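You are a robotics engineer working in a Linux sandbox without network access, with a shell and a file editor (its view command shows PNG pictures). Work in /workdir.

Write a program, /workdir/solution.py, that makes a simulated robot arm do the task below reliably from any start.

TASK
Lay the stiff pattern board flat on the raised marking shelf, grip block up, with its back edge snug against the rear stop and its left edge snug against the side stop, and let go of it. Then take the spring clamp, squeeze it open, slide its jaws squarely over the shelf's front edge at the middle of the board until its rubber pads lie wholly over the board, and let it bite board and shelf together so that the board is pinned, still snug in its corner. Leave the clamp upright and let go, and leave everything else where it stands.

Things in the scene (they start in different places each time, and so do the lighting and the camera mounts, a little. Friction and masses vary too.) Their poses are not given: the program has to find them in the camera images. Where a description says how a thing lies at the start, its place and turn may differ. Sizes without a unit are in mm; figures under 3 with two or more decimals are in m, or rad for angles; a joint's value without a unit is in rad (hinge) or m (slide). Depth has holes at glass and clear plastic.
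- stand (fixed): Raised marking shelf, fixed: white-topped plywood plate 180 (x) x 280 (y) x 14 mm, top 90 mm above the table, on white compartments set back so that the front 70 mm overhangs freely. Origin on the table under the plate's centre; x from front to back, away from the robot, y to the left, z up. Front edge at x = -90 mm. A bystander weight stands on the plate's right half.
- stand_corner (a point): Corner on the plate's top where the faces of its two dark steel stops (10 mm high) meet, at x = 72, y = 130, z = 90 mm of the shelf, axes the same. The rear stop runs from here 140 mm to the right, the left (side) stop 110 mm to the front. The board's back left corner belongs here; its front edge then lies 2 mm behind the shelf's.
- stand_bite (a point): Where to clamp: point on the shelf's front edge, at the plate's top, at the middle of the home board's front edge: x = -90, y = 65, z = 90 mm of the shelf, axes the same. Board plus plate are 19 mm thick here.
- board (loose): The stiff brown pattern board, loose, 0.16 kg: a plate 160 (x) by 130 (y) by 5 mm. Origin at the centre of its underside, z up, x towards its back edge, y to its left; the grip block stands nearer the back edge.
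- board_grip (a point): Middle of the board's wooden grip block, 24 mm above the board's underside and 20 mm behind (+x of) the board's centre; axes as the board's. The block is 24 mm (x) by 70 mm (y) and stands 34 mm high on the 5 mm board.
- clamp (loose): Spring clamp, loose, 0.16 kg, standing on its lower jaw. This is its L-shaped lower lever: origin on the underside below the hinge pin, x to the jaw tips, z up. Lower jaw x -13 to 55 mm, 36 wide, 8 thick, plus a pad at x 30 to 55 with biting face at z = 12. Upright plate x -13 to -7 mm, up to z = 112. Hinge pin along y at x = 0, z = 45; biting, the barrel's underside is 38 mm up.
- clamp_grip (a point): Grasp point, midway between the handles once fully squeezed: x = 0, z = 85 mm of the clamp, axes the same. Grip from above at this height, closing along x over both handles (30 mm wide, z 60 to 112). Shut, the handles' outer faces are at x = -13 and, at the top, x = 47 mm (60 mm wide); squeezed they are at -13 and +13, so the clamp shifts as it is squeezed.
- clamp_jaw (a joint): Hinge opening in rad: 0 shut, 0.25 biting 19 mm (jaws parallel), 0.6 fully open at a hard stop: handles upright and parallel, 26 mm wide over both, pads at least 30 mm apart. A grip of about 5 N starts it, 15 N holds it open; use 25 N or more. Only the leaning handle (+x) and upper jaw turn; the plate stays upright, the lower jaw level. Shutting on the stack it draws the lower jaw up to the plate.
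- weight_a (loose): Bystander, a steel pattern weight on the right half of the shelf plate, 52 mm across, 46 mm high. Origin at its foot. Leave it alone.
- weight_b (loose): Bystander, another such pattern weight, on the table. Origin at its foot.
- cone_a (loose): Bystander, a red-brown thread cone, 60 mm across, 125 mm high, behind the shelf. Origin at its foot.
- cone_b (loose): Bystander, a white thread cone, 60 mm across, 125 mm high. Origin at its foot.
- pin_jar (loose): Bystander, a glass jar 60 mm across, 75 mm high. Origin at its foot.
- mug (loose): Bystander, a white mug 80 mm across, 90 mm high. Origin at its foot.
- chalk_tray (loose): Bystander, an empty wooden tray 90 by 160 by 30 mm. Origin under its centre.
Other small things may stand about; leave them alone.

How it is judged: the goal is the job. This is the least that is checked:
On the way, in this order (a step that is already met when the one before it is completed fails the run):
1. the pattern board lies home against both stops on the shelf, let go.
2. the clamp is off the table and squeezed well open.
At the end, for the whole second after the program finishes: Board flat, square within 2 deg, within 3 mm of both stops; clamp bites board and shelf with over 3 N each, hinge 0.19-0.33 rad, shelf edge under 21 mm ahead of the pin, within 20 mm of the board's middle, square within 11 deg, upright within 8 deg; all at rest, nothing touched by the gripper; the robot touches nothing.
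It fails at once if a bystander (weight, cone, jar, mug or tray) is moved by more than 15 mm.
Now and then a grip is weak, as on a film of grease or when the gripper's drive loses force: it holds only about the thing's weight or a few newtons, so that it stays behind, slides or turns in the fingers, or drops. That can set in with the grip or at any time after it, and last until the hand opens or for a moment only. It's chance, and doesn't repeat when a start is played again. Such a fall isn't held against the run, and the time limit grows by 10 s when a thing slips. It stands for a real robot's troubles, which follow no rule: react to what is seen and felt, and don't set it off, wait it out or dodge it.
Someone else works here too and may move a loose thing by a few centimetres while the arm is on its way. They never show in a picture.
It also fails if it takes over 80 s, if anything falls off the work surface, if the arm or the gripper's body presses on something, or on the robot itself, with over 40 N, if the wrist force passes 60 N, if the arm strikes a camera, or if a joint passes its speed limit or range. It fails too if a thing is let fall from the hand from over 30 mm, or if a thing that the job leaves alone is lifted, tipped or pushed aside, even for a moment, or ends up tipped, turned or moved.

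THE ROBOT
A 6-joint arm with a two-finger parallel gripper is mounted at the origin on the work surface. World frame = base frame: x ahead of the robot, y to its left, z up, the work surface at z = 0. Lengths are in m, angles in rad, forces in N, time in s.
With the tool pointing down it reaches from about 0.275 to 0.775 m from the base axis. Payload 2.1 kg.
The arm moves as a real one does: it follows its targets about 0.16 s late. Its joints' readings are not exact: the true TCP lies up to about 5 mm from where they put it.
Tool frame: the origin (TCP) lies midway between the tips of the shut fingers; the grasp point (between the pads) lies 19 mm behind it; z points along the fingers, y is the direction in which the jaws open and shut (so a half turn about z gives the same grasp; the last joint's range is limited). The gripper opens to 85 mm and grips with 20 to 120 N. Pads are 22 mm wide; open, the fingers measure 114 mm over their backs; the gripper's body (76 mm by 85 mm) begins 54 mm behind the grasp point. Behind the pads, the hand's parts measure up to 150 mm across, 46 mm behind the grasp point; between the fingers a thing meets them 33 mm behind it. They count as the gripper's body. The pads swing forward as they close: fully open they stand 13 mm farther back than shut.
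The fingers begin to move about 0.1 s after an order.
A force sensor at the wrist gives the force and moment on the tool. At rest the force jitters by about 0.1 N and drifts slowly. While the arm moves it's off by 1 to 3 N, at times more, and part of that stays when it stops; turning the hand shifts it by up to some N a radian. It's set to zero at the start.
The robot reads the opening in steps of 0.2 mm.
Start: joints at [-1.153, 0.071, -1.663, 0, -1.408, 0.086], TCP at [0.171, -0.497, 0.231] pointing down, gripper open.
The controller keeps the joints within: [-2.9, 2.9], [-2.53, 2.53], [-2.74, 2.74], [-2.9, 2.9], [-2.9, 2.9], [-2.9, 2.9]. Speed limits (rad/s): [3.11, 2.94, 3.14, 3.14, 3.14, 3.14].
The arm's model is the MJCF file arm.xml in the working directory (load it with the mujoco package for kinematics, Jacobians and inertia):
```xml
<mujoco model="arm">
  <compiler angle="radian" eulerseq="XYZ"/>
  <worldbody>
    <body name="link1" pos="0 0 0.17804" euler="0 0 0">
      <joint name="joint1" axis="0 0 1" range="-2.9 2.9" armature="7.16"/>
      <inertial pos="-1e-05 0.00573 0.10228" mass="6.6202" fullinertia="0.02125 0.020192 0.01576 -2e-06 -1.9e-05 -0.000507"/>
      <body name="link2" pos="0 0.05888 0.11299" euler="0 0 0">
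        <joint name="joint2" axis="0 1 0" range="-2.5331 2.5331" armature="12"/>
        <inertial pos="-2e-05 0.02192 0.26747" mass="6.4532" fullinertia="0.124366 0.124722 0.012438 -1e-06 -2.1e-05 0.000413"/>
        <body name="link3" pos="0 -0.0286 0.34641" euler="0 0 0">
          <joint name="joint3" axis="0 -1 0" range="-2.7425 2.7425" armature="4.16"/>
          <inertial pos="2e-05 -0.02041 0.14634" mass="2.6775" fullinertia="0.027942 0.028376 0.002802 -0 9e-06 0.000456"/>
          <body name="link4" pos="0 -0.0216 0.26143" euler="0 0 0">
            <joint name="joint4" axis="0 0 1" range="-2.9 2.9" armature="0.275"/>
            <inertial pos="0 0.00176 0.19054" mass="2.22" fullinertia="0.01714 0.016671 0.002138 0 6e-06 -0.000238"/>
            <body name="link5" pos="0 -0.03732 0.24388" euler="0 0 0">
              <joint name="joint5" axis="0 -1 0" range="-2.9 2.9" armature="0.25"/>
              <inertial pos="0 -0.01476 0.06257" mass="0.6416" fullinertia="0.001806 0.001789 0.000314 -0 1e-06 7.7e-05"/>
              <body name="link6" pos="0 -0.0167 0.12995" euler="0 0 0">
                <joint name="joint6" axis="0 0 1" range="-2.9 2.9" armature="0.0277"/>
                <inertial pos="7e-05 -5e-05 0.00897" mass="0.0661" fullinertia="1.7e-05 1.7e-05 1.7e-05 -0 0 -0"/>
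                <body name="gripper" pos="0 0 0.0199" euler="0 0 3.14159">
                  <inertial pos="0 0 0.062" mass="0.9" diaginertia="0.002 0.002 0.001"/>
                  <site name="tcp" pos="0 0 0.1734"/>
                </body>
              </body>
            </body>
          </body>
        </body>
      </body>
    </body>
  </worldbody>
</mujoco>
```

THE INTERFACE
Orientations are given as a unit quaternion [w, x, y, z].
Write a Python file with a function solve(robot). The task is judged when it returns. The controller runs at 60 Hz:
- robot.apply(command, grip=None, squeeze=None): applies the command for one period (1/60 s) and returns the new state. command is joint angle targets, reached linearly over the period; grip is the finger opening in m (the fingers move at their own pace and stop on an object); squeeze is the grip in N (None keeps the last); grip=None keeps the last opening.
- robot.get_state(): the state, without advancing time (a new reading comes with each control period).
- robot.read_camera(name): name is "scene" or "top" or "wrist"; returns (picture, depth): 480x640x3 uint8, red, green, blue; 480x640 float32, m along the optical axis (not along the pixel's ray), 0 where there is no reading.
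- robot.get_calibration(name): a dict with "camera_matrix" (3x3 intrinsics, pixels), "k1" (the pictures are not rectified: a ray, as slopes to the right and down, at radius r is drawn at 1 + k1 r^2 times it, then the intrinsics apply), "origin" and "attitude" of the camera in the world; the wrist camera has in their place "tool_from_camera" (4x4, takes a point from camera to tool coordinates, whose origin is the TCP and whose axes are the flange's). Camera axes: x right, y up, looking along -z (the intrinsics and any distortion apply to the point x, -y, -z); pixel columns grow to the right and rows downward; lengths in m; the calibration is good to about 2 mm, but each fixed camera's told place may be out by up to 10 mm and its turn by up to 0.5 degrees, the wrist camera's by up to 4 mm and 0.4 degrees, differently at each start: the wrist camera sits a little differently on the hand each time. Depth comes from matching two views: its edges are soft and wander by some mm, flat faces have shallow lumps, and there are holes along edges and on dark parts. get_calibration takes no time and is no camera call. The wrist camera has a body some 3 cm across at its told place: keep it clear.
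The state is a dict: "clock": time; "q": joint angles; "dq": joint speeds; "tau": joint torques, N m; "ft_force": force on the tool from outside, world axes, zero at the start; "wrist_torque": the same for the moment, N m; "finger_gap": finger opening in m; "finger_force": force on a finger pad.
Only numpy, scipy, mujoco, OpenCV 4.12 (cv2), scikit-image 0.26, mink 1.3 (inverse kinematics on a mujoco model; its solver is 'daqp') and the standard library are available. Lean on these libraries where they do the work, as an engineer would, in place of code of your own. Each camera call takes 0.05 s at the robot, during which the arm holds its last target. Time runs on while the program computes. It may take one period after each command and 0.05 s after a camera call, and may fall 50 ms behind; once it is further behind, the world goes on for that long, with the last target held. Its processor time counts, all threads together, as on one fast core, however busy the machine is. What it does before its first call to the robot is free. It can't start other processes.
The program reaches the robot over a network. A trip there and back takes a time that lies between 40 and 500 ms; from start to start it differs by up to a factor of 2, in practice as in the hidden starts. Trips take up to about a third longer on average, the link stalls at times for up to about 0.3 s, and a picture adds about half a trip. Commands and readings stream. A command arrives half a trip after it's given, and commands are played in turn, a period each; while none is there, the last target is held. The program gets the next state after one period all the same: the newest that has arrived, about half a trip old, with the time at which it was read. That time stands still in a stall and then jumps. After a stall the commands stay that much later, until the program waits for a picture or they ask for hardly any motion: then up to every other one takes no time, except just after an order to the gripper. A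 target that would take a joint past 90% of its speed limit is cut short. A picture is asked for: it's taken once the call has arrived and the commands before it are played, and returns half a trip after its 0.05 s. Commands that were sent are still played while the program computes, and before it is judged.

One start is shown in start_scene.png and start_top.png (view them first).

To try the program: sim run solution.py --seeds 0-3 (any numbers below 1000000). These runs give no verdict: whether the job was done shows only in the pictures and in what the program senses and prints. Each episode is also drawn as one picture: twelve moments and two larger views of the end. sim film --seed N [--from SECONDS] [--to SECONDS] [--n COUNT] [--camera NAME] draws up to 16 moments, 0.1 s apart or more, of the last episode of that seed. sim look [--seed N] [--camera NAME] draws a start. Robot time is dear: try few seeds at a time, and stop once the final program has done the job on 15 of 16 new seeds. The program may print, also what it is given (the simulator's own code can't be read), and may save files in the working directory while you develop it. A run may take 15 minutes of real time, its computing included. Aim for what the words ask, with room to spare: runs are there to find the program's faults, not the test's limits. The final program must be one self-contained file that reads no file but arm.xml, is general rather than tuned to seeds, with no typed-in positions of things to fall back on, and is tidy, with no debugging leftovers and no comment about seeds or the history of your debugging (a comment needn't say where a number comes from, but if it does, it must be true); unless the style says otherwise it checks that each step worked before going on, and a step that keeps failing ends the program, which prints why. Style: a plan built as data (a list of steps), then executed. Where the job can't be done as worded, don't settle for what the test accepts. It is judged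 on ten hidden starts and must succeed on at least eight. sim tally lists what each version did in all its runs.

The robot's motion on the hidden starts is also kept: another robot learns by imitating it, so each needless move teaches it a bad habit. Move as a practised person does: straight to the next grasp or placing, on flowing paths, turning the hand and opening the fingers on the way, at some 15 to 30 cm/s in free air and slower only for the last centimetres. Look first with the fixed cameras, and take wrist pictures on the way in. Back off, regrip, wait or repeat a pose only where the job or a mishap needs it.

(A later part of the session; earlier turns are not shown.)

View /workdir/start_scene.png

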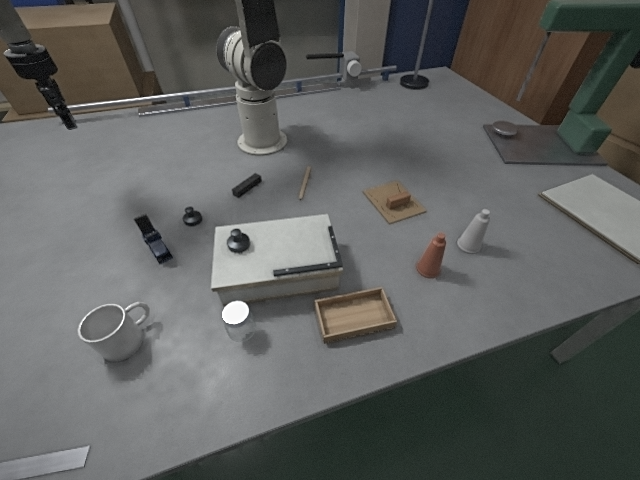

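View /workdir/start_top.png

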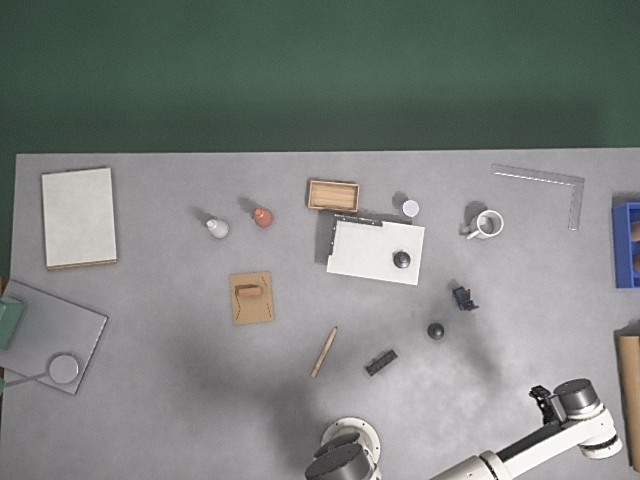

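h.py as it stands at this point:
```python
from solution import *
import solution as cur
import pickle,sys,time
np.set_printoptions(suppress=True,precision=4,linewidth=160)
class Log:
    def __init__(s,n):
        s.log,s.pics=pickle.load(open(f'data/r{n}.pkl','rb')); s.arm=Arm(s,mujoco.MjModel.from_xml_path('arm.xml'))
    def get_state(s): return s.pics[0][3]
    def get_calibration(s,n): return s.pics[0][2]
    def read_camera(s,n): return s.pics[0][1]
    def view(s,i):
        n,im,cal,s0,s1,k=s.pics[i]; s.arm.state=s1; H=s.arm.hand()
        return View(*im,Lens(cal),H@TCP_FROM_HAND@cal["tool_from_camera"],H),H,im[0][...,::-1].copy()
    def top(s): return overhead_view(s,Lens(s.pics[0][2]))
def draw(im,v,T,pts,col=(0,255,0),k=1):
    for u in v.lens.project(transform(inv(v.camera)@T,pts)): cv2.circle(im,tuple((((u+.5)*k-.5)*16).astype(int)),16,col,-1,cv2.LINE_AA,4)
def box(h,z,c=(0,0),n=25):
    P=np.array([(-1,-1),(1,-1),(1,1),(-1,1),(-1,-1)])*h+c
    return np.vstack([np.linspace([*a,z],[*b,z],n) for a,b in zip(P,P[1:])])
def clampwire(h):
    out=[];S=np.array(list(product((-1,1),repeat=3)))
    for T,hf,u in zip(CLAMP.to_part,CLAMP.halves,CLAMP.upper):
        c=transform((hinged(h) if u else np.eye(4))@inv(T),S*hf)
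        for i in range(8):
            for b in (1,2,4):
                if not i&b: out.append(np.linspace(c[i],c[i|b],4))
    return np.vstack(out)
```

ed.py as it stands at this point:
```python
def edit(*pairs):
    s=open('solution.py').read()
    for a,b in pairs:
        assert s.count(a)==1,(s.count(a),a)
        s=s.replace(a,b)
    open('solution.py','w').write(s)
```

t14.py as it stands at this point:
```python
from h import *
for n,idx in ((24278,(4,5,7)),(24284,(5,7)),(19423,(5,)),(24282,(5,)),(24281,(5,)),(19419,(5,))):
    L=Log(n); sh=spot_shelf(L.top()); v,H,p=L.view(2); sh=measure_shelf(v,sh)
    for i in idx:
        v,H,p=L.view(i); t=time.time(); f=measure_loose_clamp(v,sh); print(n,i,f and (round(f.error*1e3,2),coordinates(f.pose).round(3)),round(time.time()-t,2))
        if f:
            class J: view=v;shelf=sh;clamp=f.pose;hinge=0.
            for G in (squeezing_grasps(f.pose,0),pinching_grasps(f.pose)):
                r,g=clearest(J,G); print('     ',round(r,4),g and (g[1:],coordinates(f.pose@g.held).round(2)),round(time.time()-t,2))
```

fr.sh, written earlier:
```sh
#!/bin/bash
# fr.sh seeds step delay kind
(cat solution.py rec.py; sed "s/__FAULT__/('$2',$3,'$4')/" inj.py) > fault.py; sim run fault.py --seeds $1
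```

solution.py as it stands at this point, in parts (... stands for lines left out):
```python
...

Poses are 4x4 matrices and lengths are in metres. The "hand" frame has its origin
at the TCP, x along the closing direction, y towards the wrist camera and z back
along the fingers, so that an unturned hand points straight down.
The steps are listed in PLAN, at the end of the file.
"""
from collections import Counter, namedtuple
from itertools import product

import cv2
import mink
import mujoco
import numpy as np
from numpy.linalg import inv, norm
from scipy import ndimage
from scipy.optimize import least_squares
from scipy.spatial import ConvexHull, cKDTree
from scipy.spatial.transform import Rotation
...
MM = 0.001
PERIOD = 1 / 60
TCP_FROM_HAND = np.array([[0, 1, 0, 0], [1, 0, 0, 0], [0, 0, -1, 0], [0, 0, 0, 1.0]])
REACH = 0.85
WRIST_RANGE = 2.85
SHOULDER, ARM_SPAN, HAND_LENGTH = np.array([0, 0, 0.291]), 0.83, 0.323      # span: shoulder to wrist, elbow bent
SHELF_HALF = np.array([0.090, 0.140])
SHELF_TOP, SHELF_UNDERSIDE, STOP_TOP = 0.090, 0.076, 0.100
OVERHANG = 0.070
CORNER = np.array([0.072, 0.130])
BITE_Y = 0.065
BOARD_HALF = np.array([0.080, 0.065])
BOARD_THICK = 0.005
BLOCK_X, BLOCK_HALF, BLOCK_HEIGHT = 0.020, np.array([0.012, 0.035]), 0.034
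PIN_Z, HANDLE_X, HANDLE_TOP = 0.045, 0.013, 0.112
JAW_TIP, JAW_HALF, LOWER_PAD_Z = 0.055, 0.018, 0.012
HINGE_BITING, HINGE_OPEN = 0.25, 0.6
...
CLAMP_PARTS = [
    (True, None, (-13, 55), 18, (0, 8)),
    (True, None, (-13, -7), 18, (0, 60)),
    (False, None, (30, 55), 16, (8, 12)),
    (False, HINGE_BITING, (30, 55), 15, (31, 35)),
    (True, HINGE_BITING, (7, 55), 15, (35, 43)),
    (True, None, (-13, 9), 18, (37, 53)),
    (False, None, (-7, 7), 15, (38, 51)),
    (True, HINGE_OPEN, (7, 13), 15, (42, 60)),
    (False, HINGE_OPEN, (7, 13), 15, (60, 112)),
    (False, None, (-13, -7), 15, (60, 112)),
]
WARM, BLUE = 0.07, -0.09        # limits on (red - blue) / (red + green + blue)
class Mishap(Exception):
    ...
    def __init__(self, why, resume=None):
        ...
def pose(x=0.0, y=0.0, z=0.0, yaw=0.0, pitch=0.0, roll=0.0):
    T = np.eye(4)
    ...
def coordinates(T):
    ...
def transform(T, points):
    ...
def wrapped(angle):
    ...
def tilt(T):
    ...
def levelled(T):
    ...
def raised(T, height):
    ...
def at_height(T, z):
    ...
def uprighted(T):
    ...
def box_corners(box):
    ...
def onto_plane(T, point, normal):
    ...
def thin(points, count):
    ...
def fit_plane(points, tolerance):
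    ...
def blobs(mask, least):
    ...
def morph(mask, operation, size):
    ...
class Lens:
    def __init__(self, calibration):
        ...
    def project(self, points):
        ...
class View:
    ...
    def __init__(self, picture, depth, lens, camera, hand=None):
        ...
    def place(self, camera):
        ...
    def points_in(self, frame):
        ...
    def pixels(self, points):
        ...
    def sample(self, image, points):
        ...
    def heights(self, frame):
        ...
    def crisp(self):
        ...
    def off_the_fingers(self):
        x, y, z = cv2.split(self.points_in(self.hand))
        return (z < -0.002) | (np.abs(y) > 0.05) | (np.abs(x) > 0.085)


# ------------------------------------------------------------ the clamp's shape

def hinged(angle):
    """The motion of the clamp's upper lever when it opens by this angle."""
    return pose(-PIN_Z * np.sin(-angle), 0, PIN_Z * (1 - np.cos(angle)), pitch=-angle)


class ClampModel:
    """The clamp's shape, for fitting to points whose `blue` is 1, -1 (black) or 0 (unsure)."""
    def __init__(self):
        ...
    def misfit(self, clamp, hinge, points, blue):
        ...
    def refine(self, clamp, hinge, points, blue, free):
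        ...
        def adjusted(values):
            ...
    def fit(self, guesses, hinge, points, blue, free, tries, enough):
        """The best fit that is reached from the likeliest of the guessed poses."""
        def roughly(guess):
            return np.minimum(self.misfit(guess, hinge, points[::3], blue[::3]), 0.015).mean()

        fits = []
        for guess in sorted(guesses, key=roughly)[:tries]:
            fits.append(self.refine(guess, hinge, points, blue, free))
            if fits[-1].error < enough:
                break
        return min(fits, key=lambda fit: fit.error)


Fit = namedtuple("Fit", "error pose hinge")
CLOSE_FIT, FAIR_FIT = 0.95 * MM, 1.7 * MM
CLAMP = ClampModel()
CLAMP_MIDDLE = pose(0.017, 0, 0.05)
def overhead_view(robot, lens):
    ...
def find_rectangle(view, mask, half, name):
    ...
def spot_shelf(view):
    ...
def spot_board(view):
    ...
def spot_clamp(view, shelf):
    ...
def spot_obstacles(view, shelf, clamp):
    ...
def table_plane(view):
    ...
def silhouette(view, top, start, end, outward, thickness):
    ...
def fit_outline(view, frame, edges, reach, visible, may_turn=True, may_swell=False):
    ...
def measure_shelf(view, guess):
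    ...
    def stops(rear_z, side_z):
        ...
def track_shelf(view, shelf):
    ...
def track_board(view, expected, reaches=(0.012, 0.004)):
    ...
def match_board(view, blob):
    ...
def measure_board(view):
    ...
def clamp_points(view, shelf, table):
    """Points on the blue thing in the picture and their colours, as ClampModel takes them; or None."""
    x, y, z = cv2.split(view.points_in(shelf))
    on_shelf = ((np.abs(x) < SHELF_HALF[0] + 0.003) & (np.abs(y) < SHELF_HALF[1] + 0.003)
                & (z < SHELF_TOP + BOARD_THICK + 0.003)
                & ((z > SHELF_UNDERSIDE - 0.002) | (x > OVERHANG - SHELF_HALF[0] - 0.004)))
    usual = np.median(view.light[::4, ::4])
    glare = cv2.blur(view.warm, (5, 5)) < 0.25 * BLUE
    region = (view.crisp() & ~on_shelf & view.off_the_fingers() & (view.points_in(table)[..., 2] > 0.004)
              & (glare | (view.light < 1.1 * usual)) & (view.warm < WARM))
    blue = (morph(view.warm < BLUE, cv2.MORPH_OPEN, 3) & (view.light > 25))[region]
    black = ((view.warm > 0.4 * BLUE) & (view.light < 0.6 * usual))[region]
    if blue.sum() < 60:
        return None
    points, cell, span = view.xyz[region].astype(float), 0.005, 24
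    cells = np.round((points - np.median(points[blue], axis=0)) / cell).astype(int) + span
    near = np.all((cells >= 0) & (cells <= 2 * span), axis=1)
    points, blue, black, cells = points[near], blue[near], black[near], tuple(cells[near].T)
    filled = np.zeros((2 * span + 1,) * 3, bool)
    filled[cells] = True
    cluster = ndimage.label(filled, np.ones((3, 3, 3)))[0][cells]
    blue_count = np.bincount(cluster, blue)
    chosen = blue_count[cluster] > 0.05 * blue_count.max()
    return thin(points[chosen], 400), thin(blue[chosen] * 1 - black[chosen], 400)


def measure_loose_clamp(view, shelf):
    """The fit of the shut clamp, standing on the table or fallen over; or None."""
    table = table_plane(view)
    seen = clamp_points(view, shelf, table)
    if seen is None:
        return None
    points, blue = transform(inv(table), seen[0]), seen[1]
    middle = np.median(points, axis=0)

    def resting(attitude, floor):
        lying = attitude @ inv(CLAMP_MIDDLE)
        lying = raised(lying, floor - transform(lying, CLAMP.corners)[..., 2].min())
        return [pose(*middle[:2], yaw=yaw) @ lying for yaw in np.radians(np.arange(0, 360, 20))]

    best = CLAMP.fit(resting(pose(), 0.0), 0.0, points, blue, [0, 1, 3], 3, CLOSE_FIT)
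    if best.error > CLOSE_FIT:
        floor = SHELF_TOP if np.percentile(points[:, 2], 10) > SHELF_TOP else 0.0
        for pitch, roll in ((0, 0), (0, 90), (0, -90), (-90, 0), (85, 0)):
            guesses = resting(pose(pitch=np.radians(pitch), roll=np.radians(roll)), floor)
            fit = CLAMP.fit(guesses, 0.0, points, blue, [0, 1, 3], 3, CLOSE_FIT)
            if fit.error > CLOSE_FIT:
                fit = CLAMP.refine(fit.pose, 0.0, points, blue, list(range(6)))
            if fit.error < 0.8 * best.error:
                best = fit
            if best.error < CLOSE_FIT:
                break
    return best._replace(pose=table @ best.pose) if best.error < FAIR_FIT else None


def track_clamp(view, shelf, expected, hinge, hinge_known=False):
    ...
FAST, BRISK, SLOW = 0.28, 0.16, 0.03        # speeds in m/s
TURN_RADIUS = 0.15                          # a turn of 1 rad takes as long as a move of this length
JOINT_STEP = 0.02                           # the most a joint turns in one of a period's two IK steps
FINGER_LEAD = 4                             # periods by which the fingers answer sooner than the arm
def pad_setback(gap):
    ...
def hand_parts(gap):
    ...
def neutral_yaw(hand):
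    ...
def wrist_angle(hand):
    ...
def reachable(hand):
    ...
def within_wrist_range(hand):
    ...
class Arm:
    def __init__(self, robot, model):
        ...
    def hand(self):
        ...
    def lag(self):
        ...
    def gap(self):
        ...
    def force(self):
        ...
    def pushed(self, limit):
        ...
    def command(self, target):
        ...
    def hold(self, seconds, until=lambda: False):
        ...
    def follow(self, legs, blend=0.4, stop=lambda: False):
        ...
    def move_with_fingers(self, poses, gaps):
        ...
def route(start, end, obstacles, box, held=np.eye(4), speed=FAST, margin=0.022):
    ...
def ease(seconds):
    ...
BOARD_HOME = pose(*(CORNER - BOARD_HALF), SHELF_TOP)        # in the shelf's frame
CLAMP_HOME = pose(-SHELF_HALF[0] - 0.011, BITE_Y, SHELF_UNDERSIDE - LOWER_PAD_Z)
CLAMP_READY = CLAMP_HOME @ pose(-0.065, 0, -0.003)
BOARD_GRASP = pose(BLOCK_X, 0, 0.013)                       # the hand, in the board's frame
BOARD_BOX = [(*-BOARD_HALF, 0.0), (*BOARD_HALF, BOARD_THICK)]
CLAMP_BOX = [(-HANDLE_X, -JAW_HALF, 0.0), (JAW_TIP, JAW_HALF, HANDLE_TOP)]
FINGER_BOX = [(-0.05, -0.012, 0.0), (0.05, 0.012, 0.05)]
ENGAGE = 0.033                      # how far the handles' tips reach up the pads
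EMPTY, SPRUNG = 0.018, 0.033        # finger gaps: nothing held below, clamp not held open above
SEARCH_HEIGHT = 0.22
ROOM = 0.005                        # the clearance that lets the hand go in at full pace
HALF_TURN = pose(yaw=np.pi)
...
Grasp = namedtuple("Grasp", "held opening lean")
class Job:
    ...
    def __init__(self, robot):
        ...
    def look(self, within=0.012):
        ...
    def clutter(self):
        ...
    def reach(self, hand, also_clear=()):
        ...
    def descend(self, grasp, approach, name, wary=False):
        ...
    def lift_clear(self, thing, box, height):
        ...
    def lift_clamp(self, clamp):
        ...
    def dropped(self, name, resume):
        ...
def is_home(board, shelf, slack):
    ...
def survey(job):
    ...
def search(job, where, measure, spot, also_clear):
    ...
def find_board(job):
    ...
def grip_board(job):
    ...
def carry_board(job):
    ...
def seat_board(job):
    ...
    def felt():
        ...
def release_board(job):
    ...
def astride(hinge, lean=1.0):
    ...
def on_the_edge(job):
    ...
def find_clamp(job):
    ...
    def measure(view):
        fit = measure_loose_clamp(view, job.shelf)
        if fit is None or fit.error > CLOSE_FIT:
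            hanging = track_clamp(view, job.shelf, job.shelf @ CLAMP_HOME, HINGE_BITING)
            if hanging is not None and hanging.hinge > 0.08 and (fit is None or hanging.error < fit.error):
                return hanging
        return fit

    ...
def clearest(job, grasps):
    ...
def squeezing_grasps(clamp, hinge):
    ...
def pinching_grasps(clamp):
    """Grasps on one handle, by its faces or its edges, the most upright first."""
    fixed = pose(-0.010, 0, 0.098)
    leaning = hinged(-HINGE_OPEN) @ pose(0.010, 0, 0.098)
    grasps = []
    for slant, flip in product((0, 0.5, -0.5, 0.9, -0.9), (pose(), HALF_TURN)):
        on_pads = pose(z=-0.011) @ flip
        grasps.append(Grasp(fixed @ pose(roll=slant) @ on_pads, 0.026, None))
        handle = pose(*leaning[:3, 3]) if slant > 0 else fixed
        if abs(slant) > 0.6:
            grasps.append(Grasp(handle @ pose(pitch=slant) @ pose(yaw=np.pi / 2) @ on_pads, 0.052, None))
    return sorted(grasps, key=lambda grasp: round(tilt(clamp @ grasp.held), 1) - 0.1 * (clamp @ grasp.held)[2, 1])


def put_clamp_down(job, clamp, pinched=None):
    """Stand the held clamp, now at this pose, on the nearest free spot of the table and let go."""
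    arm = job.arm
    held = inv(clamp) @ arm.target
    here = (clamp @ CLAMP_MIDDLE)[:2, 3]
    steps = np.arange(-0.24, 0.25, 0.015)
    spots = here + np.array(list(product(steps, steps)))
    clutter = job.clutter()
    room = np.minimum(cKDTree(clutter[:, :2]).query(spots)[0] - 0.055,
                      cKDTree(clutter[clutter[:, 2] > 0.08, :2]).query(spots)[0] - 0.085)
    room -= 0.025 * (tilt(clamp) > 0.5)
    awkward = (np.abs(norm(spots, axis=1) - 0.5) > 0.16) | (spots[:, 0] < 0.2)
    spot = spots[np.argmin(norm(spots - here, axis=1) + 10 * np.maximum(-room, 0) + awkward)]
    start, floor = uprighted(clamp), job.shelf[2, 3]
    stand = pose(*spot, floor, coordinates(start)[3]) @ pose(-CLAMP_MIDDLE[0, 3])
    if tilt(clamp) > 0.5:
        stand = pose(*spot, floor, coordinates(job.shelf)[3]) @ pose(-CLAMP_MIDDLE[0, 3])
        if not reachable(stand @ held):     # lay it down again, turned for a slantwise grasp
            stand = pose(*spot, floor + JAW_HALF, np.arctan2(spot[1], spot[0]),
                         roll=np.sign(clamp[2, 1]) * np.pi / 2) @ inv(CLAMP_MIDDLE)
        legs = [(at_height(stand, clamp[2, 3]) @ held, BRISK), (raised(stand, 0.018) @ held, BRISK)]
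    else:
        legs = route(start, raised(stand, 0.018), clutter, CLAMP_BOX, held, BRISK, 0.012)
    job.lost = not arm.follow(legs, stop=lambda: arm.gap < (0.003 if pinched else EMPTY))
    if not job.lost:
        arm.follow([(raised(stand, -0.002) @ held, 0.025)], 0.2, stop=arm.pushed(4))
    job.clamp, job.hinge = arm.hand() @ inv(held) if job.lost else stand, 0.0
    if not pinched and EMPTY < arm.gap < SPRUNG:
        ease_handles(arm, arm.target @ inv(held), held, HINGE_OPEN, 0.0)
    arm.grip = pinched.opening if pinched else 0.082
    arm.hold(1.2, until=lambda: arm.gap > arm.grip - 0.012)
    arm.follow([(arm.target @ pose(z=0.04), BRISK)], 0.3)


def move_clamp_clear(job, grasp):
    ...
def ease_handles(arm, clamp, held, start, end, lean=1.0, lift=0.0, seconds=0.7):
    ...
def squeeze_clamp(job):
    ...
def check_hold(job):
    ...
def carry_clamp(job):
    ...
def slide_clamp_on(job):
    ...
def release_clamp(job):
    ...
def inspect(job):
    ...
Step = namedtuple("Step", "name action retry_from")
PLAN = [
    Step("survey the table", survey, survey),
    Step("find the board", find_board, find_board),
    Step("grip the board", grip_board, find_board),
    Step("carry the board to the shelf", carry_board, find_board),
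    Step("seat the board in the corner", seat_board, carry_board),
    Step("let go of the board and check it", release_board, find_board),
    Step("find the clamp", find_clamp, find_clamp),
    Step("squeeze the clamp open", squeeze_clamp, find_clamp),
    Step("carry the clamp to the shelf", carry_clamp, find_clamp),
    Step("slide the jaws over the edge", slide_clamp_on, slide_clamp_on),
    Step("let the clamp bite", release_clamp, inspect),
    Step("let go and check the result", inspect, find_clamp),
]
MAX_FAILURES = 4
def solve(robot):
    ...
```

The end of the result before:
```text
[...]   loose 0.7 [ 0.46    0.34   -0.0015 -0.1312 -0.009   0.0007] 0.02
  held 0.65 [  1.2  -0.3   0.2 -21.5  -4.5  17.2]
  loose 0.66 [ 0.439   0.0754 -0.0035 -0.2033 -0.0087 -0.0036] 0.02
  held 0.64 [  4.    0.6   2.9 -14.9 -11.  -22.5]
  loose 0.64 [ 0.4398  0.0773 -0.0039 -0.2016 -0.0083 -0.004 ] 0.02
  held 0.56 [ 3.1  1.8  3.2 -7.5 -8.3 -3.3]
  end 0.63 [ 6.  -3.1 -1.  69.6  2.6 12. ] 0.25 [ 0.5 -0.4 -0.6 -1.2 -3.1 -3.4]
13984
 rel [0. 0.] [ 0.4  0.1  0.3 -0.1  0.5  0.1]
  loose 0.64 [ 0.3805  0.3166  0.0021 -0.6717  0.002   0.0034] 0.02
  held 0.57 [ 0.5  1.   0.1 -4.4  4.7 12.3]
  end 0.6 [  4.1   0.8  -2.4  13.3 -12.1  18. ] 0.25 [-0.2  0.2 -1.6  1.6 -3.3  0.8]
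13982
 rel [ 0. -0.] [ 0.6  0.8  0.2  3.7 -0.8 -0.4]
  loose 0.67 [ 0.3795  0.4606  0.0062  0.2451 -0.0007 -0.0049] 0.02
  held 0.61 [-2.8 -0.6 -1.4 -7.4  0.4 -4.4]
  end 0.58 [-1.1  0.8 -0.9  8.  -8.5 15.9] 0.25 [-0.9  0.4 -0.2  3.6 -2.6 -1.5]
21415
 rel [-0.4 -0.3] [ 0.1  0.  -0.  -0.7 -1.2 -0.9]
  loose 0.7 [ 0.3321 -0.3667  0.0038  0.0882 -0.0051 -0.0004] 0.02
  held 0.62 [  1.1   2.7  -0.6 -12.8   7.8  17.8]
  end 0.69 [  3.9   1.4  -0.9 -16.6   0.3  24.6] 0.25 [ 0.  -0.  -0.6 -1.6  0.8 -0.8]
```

```bash
cd /workdir; cat > t15.py <<'E'
from h import *
L=Log(24278); sh=spot_shelf(L.top()); v,H,p=L.view(2); sh=measure_shelf(v,sh); out=[]
r0=CLAMP.refine
fits=[]
def rf(*a): f=r0(*a); fits.append(f); return f
CLAMP.refine=rf
for i in (5,7):
    fits.clear(); v,H,p=L.view(i); measure_loose_clamp(v,sh); tb=table_plane(v)
    print([(round(f.error*1e3,1),coordinates(f.pose)[3:].round(1).tolist()) for f in fits])
    pts,bl=clamp_points(v,sh,tb); p=cv2.resize(p,None,fx=4,fy=4,interpolation=cv2.INTER_CUBIC); q=p.copy()
    for c,col in ((1,(255,128,0)),(0,(0,255,255)),(-1,(0,0,255))): draw(p,v,np.eye(4),pts[bl==c],col,4)
    f=min(fits,key=lambda f:f.error); draw(q,v,tb@f.pose,clampwire(0),k=4)
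    u=(v.pixels(np.median(pts,0))*4).astype(int); sl=np.s_[u[1]-380:u[1]+380,u[0]-250:u[0]+250]; out+=[p[sl],q[sl]]
    print(np.percentile(transform(inv(tb),pts)[:,2],[5,25,50,75,95]))
cv2.imwrite('pics/a.png',np.hstack(out))
E
python t15.py
```

View /workdir/pics/a.png

```text
[(np.float64(3.3), [0.6, -0.0, 0.0]), (np.float64(3.7), [1.8, -0.0, 0.0]), (np.float64(3.2), [-1.3, -0.0, 0.0]), (np.float64(3.3), [0.6, -0.0, 0.0]), (np.float64(3.7), [1.8, -0.0, 0.0]), (np.float64(3.2), [-1.3, -0.0, 0.0]), (np.float64(2.4), [-1.1, -0.0, -1.2]), (np.float64(3.0), [-2.4, -0.0, 1.6]), (np.float64(3.0), [-2.4, -0.0, 1.6]), (np.float64(3.0), [-2.4, -0.0, 1.6]), (np.float64(2.6), [-2.4, -0.1, 1.3]), (np.float64(3.1), [-2.8, -0.0, -1.6]), (np.float64(3.2), [-0.3, -0.0, -1.6]), (np.float64(3.5), [1.4, -0.0, -1.6]), (np.float64(2.8), [-2.8, 0.1, -1.6]), (np.float64(3.7), [-2.4, -1.6, 0.0]), (np.float64(3.6), [-2.4, -1.6, 0.0]), (np.float64(3.7), [-2.6, -1.6, 0.0]), (np.float64(2.3), [-1.0, 0.1, -1.6]), (np.float64(3.9), [-1.3, 1.5, 0.0]), (np.float64(3.9), [-1.3, 1.5, 0.0]), (np.float64(4.0), [0.5, 1.5, 0.0]), (np.float64(3.6), [-2.3, 1.1, -1.0])]
[0.0068 0.0206 0.0298 0.0341 0.0362]
[(np.float64(3.7), [0.8, -0.0, 0.0]), (np.float64(4.1), [1.7, -0.0, 0.0]), (np.float64(4.1), [1.7, -0.0, 0.0]), (np.float64(3.7), [0.8, -0.0, 0.0]), (np.float64(4.1), [1.7, -0.0, 0.0]), (np.float64(4.1), [1.7, -0.0, 0.0]), (np.float64(2.9), [1.1, -0.5, 1.1]), (np.float64(3.6), [-2.5, -0.0, 1.6]), (np.float64(3.6), [-2.5, -0.0, 1.6]), (np.float64(3.3), [1.1, -0.0, 1.6]), (np.float64(3.2), [1.1, -0.0, 1.5]), (np.float64(3.8), [-2.8, -0.0, -1.6]), (np.float64(3.8), [-2.8, -0.0, -1.6]), (np.float64(3.6), [0.3, -0.0, -1.6]), (np.float64(3.4), [0.3, 0.0, -1.5]), (np.float64(4.8), [-1.4, -1.6, 0.0]), (np.float64(4.3), [-1.6, -1.6, 0.0]), (np.float64(4.8), [-1.4, -1.6, 0.0]), (np.float64(3.7), [0.4, -0.7, -1.7]), (np.float64(4.9), [-1.4, 1.5, 0.0]), (np.float64(4.9), [1.8, 1.5, 0.0]), (np.float64(4.9), [1.8,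 1.5, 0.0]), (np.float64(3.7), [0.3, 0.5, -1.5])]
[0.0267 0.0313 0.0339 0.0356 0.037 ]
```

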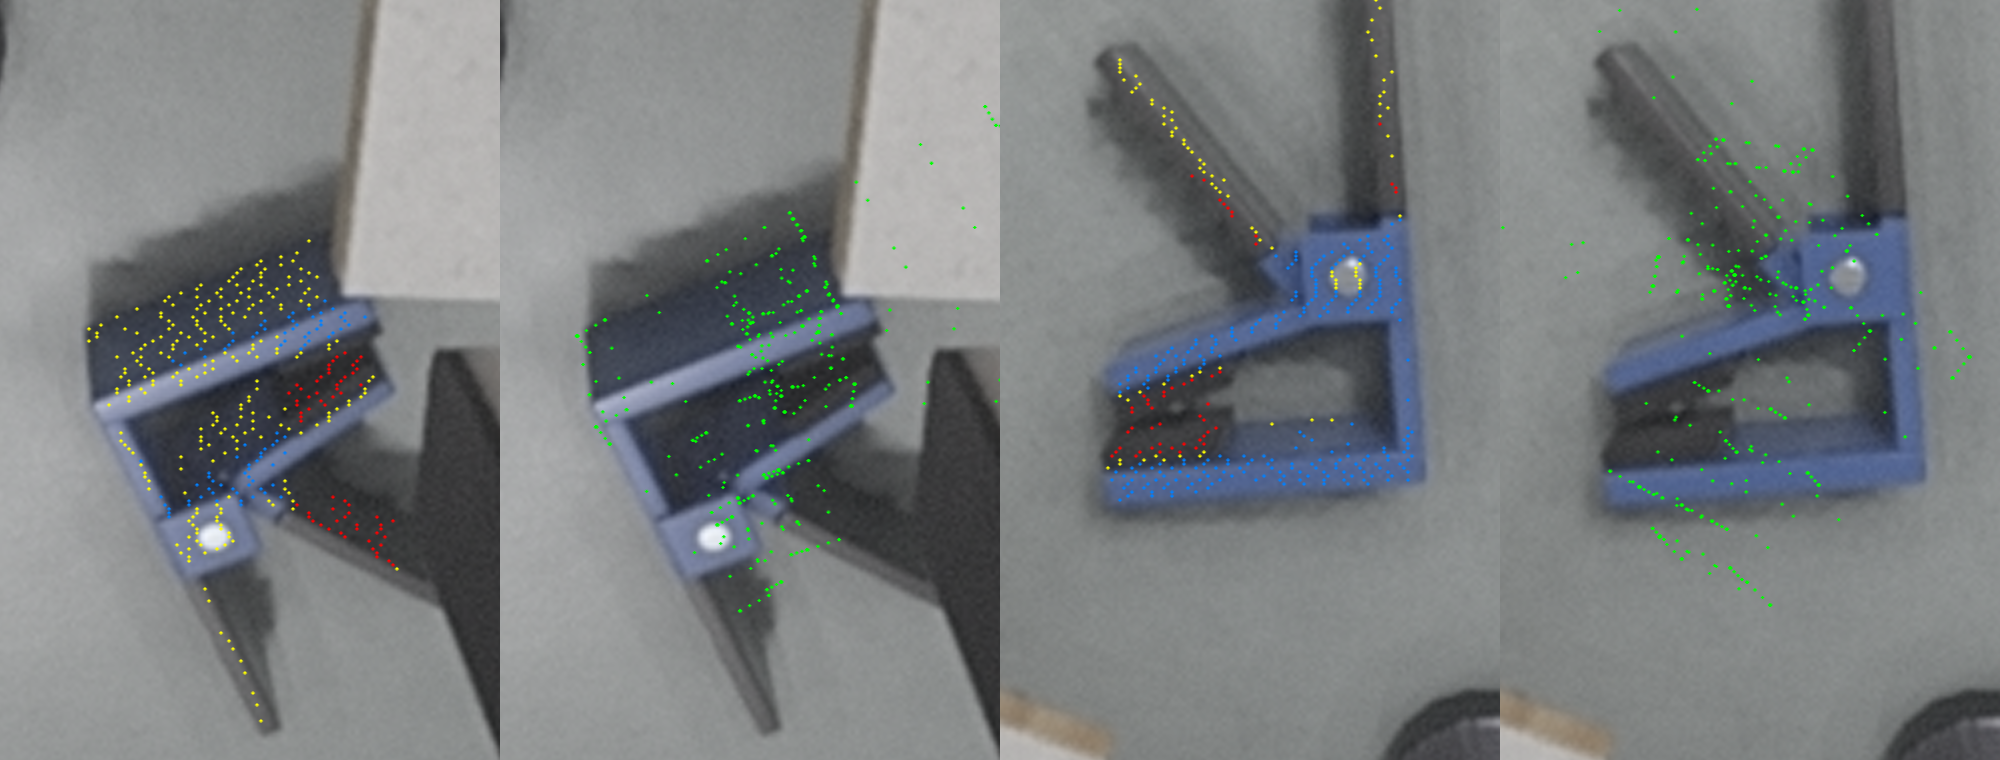

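```bash
cd /workdir; python - <<'E'
from ed import edit
s=open('solution.py').read()
a=s.index("    middle = np.median(points, axis=0)\n"); b=s.index("    return best._replace")
edit((s[a:b],'''
    def resting(attitude, floor, anchor, place, offsets):
        """Guesses at all turns, with the clamp's point `anchor` over or near the place."""
        lying = attitude @ pose(*-np.array(anchor))
        lying = raised(lying, floor - transform(lying, CLAMP.corners)[..., 2].min())
        turns = [pose(yaw=yaw) @ lying for yaw in np.radians(np.arange(0, 360, 18))]
        shifts = [pose(*place[:2] + offset) for offset in product(offsets, offsets)]
        return [shift @ turn for shift, turn in product(shifts, turns)]

    standing = resting(pose(), 0.0, (0.02, 0, 0), np.median(points, axis=0), [0.0])
    best = CLAMP.fit(standing, 0.0, points, blue, [0, 1, 3], 3, CLOSE_FIT)
    floor = SHELF_TOP if np.percentile(points[:, 2], 10) > SHELF_TOP else 0.0
    for pitch, roll in ((0, 0), (0, 90), (0, -90), (-90, 0), (85, 0)):
        if best.error < 1.2 * MM:
            break
        guesses = resting(pose(pitch=np.radians(pitch), roll=np.radians(roll)), floor,
                          (0.016, 0, 0.026), points[blue > 0].mean(axis=0), [-0.01, 0.0, 0.01])
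        fit = CLAMP.fit(guesses, 0.0, points, blue, [0, 1, 3], 4, CLOSE_FIT)
        if fit.error > CLOSE_FIT:
            fit = CLAMP.refine(fit.pose, 0.0, points, blue, list(range(6)))
        best = min(best, fit, key=lambda fit: fit.error)
'''),
("        if fit is None or fit.error > CLOSE_FIT:","        if fit is None or fit.error > 1.2 * MM:"),
('''        def roughly(guess):
            return np.minimum(self.misfit(guess, hinge, points[::3], blue[::3]), 0.015).mean()
''','''        def roughly(guess):
            return np.minimum(self.misfit(guess, hinge, points[::5], blue[::5]), 0.015).mean()
'''),
("def hinged(angle):\n","@lru_cache(maxsize=64)\ndef hinged(angle):\n"),
("from itertools import product","from functools import lru_cache\nfrom itertools import product"),
("    return thin(points[chosen], 400), thin","    if (blue & chosen).sum() < 60:\n        return None\n    return thin(points[chosen], 400), thin"),
("    blue_count = np.bincount(cluster, blue)\n","    blue_count = np.bincount(cluster, blue, minlength=1)\n"),
)
E
OMP_NUM_THREADS=1 python t14.py
```

```text
24278 4 (np.float64(0.62), array([ 0.534, -0.434,  0.005,  0.096, -0.004, -0.006])) 0.02
      0.0366 ((0.082, 1.0), array([ 0.54, -0.43,  0.07,  0.09,  0.3 , -0.01])) 0.02
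      0.0724 ((0.026, None), array([ 0.52, -0.43,  0.09, -3.05,  0.  ,  0.01])) 0.02
24278 5 (np.float64(0.94), array([ 0.496, -0.29 ,  0.025,  0.393, -0.011,  1.561])) 0.1
      -inf None 0.11
      -inf None 0.11
24278 7 (np.float64(0.77), array([ 0.488, -0.287,  0.024,  0.384, -0.001,  1.57 ])) 0.09
      0.0128 ((0.08, 1.0), array([ 0.52, -0.35,  0.01, -2.46,  0.  , -0.57])) 0.09
      -inf None 0.1
24284 5 (np.float64(0.7), array([ 0.44 ,  0.144,  0.001, -0.24 , -0.003, -0.008])) 0.02
      0.0121 ((0.082, 1.0), array([ 0.45,  0.14,  0.07, -0.24,  0.3 , -0.01])) 0.02
      0.036 ((0.026, None), array([0.43, 0.15, 0.09, 2.9 , 0.  , 0.01])) 0.03
24284 7 (np.float64(0.73), array([ 0.441,  0.148,  0.003, -0.212, -0.006,  0.009])) 0.02
      0.0176 ((0.082, 1.0), array([ 0.45,  0.15,  0.07, -0.21,  0.29,  0.01])) 0.02
      0.0379 ((0.026, None), array([ 0.43,  0.15,  0.09, -0.21, -0.01,  0.01])) 0.03
19423 5 (np.float64(0.72), array([ 0.515, -0.192,  0.01 ,  0.924, -0.007, -0.315])) 0.06
      -0.0071 ((0.074, 0.3), array([ 0.51, -0.17,  0.07, -2.25, -0.08,  0.32])) 0.08
      0.017 ((0.026, None), array([ 0.48, -0.18,  0.09,  0.92, -0.01,  0.18])) 0.08
24282 5 (np.float64(0.83), array([ 0.538,  0.109,  0.002, -0.116, -0.015,  0.002])) 0.02
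      0.0095 ((0.074, 0.3), array([ 0.55,  0.11,  0.07, -0.12,  0.08,  0.  ])) 0.03
      0.0107 ((0.026, None), array([ 0.53,  0.11,  0.09, -0.12, -0.01,  0.  ])) 0.03
24281 5 (np.float64(0.84), array([ 0.482,  0.149,  0.01 , -0.386, -0.018,  0.007])) 0.04
      0.0193 ((0.082, 1.0), array([ 0.49,  0.15,  0.07, -0.38,  0.28,  0.01])) 0.05
      0.0471 ((0.026, None), array([ 0.47,  0.15,  0.1 , -0.39, -0.02,  0.01])) 0.05
19419 5 (np.float64(0.92), array([ 0.483, -0.172,  0.006,  0.037,  0.001, -0.001])) 0.02
      0.05 ((0.082, 1.0), array([ 0.49, -0.17,  0.07,  0.04,  0.3 , -0.  ])) 0.02
      0.0481 ((0.026, None), array([ 0.47, -0.17,  0.09, -3.1 , -0.  ,  0.  ])) 0.03
```

```bash
cd /workdir; python - <<'E'
from ed import edit
s=open('solution.py').read()
a=s.index("def put_clamp_down"); b=s.index("    job.lost = not arm.follow(legs")
edit((s[a:b],'''def free_spot(job, near, extra_room):
    """The nearest place on the table, in easy reach, with room for the clamp and the hand."""
    steps = np.arange(-0.24, 0.25, 0.015)
    spots = near + np.array(list(product(steps, steps)))
    clutter = job.clutter()
    room = np.minimum(cKDTree(clutter[:, :2]).query(spots)[0] - 0.055,
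                      cKDTree(clutter[clutter[:, 2] > 0.08, :2]).query(spots)[0] - 0.085)
    awkward = (np.abs(norm(spots, axis=1) - 0.5) > 0.16) | (spots[:, 0] < 0.2)
    return spots[np.argmin(norm(spots - near, axis=1) + 10 * np.maximum(extra_room - room, 0) + awkward)]


def righted(job, clamp, held, spot):
    """Where to leave a fallen clamp: upright if the arm can, else turned for a slantwise grasp."""
    floor, outwards = job.shelf[2, 3], np.arctan2(spot[1], spot[0])
    options = [pose(*spot, floor, outwards + turn) @ pose(-CLAMP_MIDDLE[0, 3]) for turn in (0, 0.8, -0.8, 1.6, -1.6)]
    lying = pose(*-(clamp @ CLAMP_MIDDLE)[:3, 3]) @ clamp
    lying = raised(lying, floor - transform(lying, CLAMP.corners)[..., 2].min())
    handles = np.arctan2(clamp[1, 2], clamp[0, 2])
    sideways = [pose(*spot, yaw=outwards + turn - handles) @ lying for turn in (np.pi / 2, -np.pi / 2)]
    options += sorted(sideways, key=lambda T: -T[0, 0])
    return next((T for T in options if reachable(T @ held)), options[-1])


def put_clamp_down(job, clamp, pinched=None):
    """Set the held clamp, now at this pose, on the nearest free spot of the table and let go."""
    arm = job.arm
    held, fallen = inv(clamp) @ arm.target, tilt(clamp) > 0.5
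    spot = free_spot(job, (clamp @ CLAMP_MIDDLE)[:2, 3], 0.025 * fallen)
    if fallen:
        stand = righted(job, clamp, held, spot)
        legs = [(at_height(stand, clamp[2, 3]) @ held, BRISK), (raised(stand, 0.018) @ held, BRISK)]
    else:
        start = uprighted(clamp)
        stand = pose(*spot, job.shelf[2, 3], coordinates(start)[3]) @ pose(-CLAMP_MIDDLE[0, 3])
        legs = route(start, raised(stand, 0.018), job.clutter(), CLAMP_BOX, held, BRISK, 0.012)
'''),
("(0, 0.5, -0.5, 0.9, -0.9)","(0, 0.5, -0.5, 0.85, -0.85, 1.5, -1.5)"),
("round(tilt(clamp @ grasp.held), 1) - 0.1 * (clamp @ grasp.held)[2, 1])","""(abs(grasp.held[2, 2]) < 0.3, round(tilt(clamp @ grasp.held), 1),
                                             abs(wrist_angle(clamp @ grasp.held) + 1.0)))"""),
('''by its faces or its edges, the most upright first."""''','''by its faces or its edges; first those that can stand the clamp up."""'''),
("""    job.clamp, job.hinge = arm.hand() @ inv(held) if job.lost else stand, 0.0
""","""    job.clamp, job.hinge = arm.hand() @ inv(held) if job.lost else stand, 0.0
    job.lost |= tilt(stand) > 0.5
"""),
)
E
OMP_NUM_THREADS=1 python t14.py | sed -n 4,9p; ./fr.sh 16,21,22,23 carry_clamp 0.9 drop 2>&1 | grep -v -e 'File' -e '^ *[~^]' -e evidence
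```

```text
24278 5 (np.float64(0.94), array([ 0.496, -0.29 ,  0.025,  0.393, -0.011,  1.561])) 0.1
      -inf None 0.11
      0.0119 ((0.026, None), array([ 0.52, -0.38,  0.01,  0.39, -0.01,  0.06])) 0.11
24278 7 (np.float64(0.77), array([ 0.488, -0.287,  0.024,  0.384, -0.001,  1.57 ])) 0.09
      0.0128 ((0.08, 1.0), array([ 0.52, -0.35,  0.01, -2.46,  0.  , -0.57])) 0.1
      0.0101 ((0.026, None), array([ 0.51, -0.38,  0.01,  0.38, -0.  ,  0.07])) 0.1
seed 16: ran (44.18 s, 0.5 s of it while the program computed)
  peaks (forces smoothed over 0.04 s; joint_speed as a share of its limit): {'wrist_N': 34.4, 'joint_speed': 0.37}; upsets: ['board was moved 20 mm at 3.5 s']
  printed:
      held [20.   1.4 15.4  2.3  4.4  2.5]
      press [0.001 0.001] [-4.6 -1.6  1. ]
      board off [-0.4  0.9 -0.1  0.7 -0.4  0.1]
      clamp 0.62 [ 0.534 -0.434  0.005  0.088 -0.005 -0.006] 0.0
      room 0.036497281385102456 (0.082, 1.0)
    19.2 s, carry the clamp to the shelf: the grip does not hold the clamp open
      clamp 0.83 [ 0.491 -0.292  0.025  0.404 -0.011  1.561] 0.0
      room 0.011874336942947213 (0.026, None)
    28.6 s, squeeze the clamp open: the clamp first had to be stood on a free spot
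      clamp 0.84 [ 0.547 -0.31   0.025 -0.585 -0.005  1.567] 0.0
      room 0.012228104443741901 (0.08, 1.0)
      in hand 0.6 [ -5.1 -14.    4.1   3.7  44.1 -34. ] 0.6
      board off [ 0.7  2.4  0.2 22.1  2.6  1.4]
      clamp off 0.71 [ 4.1  4.3 -0.5 32.8 -8.1 29.7] 0.25
      board off [-1.1  1.9  0.1  2.  -1.6 12.7]
    42.7 s: the board is pinned in its corner.
    saved data/r28443.pkl
seed 21: stopped at 27.17 s: the arm or the gripper's body pressed on something with over 40 N (arm wrist2 on stand_c1) (27.17 s, 0.53 s of it while the program computed)
  peaks (forces smoothed over 0.04 s; joint_speed as a share of its limit): {'wrist_N': 25.48, 'joint_speed': 0.83}
  printed:
    4.5 s, carry the board to the shelf: the board slipped out of the fingers
    8.8 s, carry the board to the shelf: the board slipped out of the fingers
      held [19.2  0.3 16.7  2.6  5.8 -0.6]
      press [0.001 0.001] [-5.5 -1.2  0.9]
      board off [-0.2  0.9 -0.2  4.7  0.7  0.8]
      clamp 0.71 [ 0.551  0.345  0.004  0.359 -0.007  0.   ] 0.0
      room 0.027388807001673746 (0.082, 1.0)
    24.3 s, carry the clamp to the shelf: the grip does not hold the clamp open
      clamp 1.13 [ 0.37   0.23   0.093  0.069 -0.879  3.124] 0.0
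      room -0.011965109689767599 (0.052, None)
    25.4 s, squeeze the clamp open: the hand has no room to get at the clamp
    Traceback (most recent call last):
    Over: ended
    
    saved data/r28444.pkl
seed 22: ran (33.55 s, 0.33 s of it while the program computed)
  peaks (forces smoothed over 0.04 s; joint_speed as a share of its limit): {'wrist_N': 14.71, 'joint_speed': 0.47}
  printed:
      held [19.  -0.8 14.   3.3  2.1  1.4]
      press [0.001 0.001] [-3.9 -1.2  0.5]
      board off [ 0.1  0.2  0.1  4.2 -0.8  0.3]
      clamp 0.62 [ 0.39   0.305 -0.    -0.613 -0.002  0.005] 0.0
      room 0.062311709288029926 (0.082, 1.0)
    16.2 s, carry the clamp to the shelf: the grip does not hold the clamp open
      clamp 0.8 [ 0.442  0.075 -0.002 -0.199 -0.013  0.005] 0.0
      room 0.03736827448504945 (0.026, None)
    23.6 s, squeeze the clamp open: the clamp first had to be stood on a free spot
      clamp 0.65 [ 0.383  0.1    0.001 -0.194 -0.006  0.004] 0.0
      room 0.019196505168081426 (0.082, 1.0)
      in hand 0.64 [  0.8   0.9  -1.7 -12.8  -3.4  19.3] 0.6
      board off [ 2.1  2.2  1.1 10.6  1.4  0.4]
      clamp off 0.67 [  4.2   3.2  -2.4 -18.5 -10.6  43.3] 0.25
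      board off [-0.5  0.  -1.5  2.3 -0.2  0.5]
    32.1 s: the board is pinned in its corner.
    saved data/r28446.pkl
seed 23: ran (29.96 s, 0.36 s of it while the program computed)
  peaks (forces smoothed over 0.04 s; joint_speed as a share of its limit): {'wrist_N': 13.03, 'joint_speed': 0.4}; upsets: ['board was moved 27 mm at 3.0 s']
  printed:
      held [18.9  2.6 14.7  5.2  3.4  1.6]
      press [0.001 0.001] [-5.9 -1.4  1.1]
      board off [-0.6  0.4 -0.3 -1.3  0.7  0.6]
      clamp 0.83 [ 0.473 -0.24   0.006 -0.112 -0.007 -0.006] 0.0
      room 0.023260931707957223 (0.082, 1.0)
    17.7 s, carry the clamp to the shelf: the grip does not hold the clamp open
      clamp 0.88 [ 0.43  -0.119  0.006 -1.731 -0.005  0.008] 0.0
      room 0.009166118459215177 (0.082, 1.0)
      in hand 0.63 [ 0.9 -4.4 -0.9 -6.  -1.5  2.1] 0.6
      board off [ 0.4  1.3  0.4  4.2 -1.1  1.2]
      clamp off 0.91 [  2.7  -0.5  -1.5  10.  -12.6  -1.4] 0.25
      board off [-0.6  0.1 -0.6 -1.5 -1.3 -1. ]
    28.5 s: the board is pinned in its corner.
    saved data/r28448.pkl
seed 16 drawn, picture: /workdir/pics/film_34_16.png
seed 21 drawn, picture: /workdir/pics/film_34_21.png
seed 22 drawn, picture: /workdir/pics/film_34_22.png
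seed 23 drawn, picture: /workdir/pics/film_34_23.png
4 run
```

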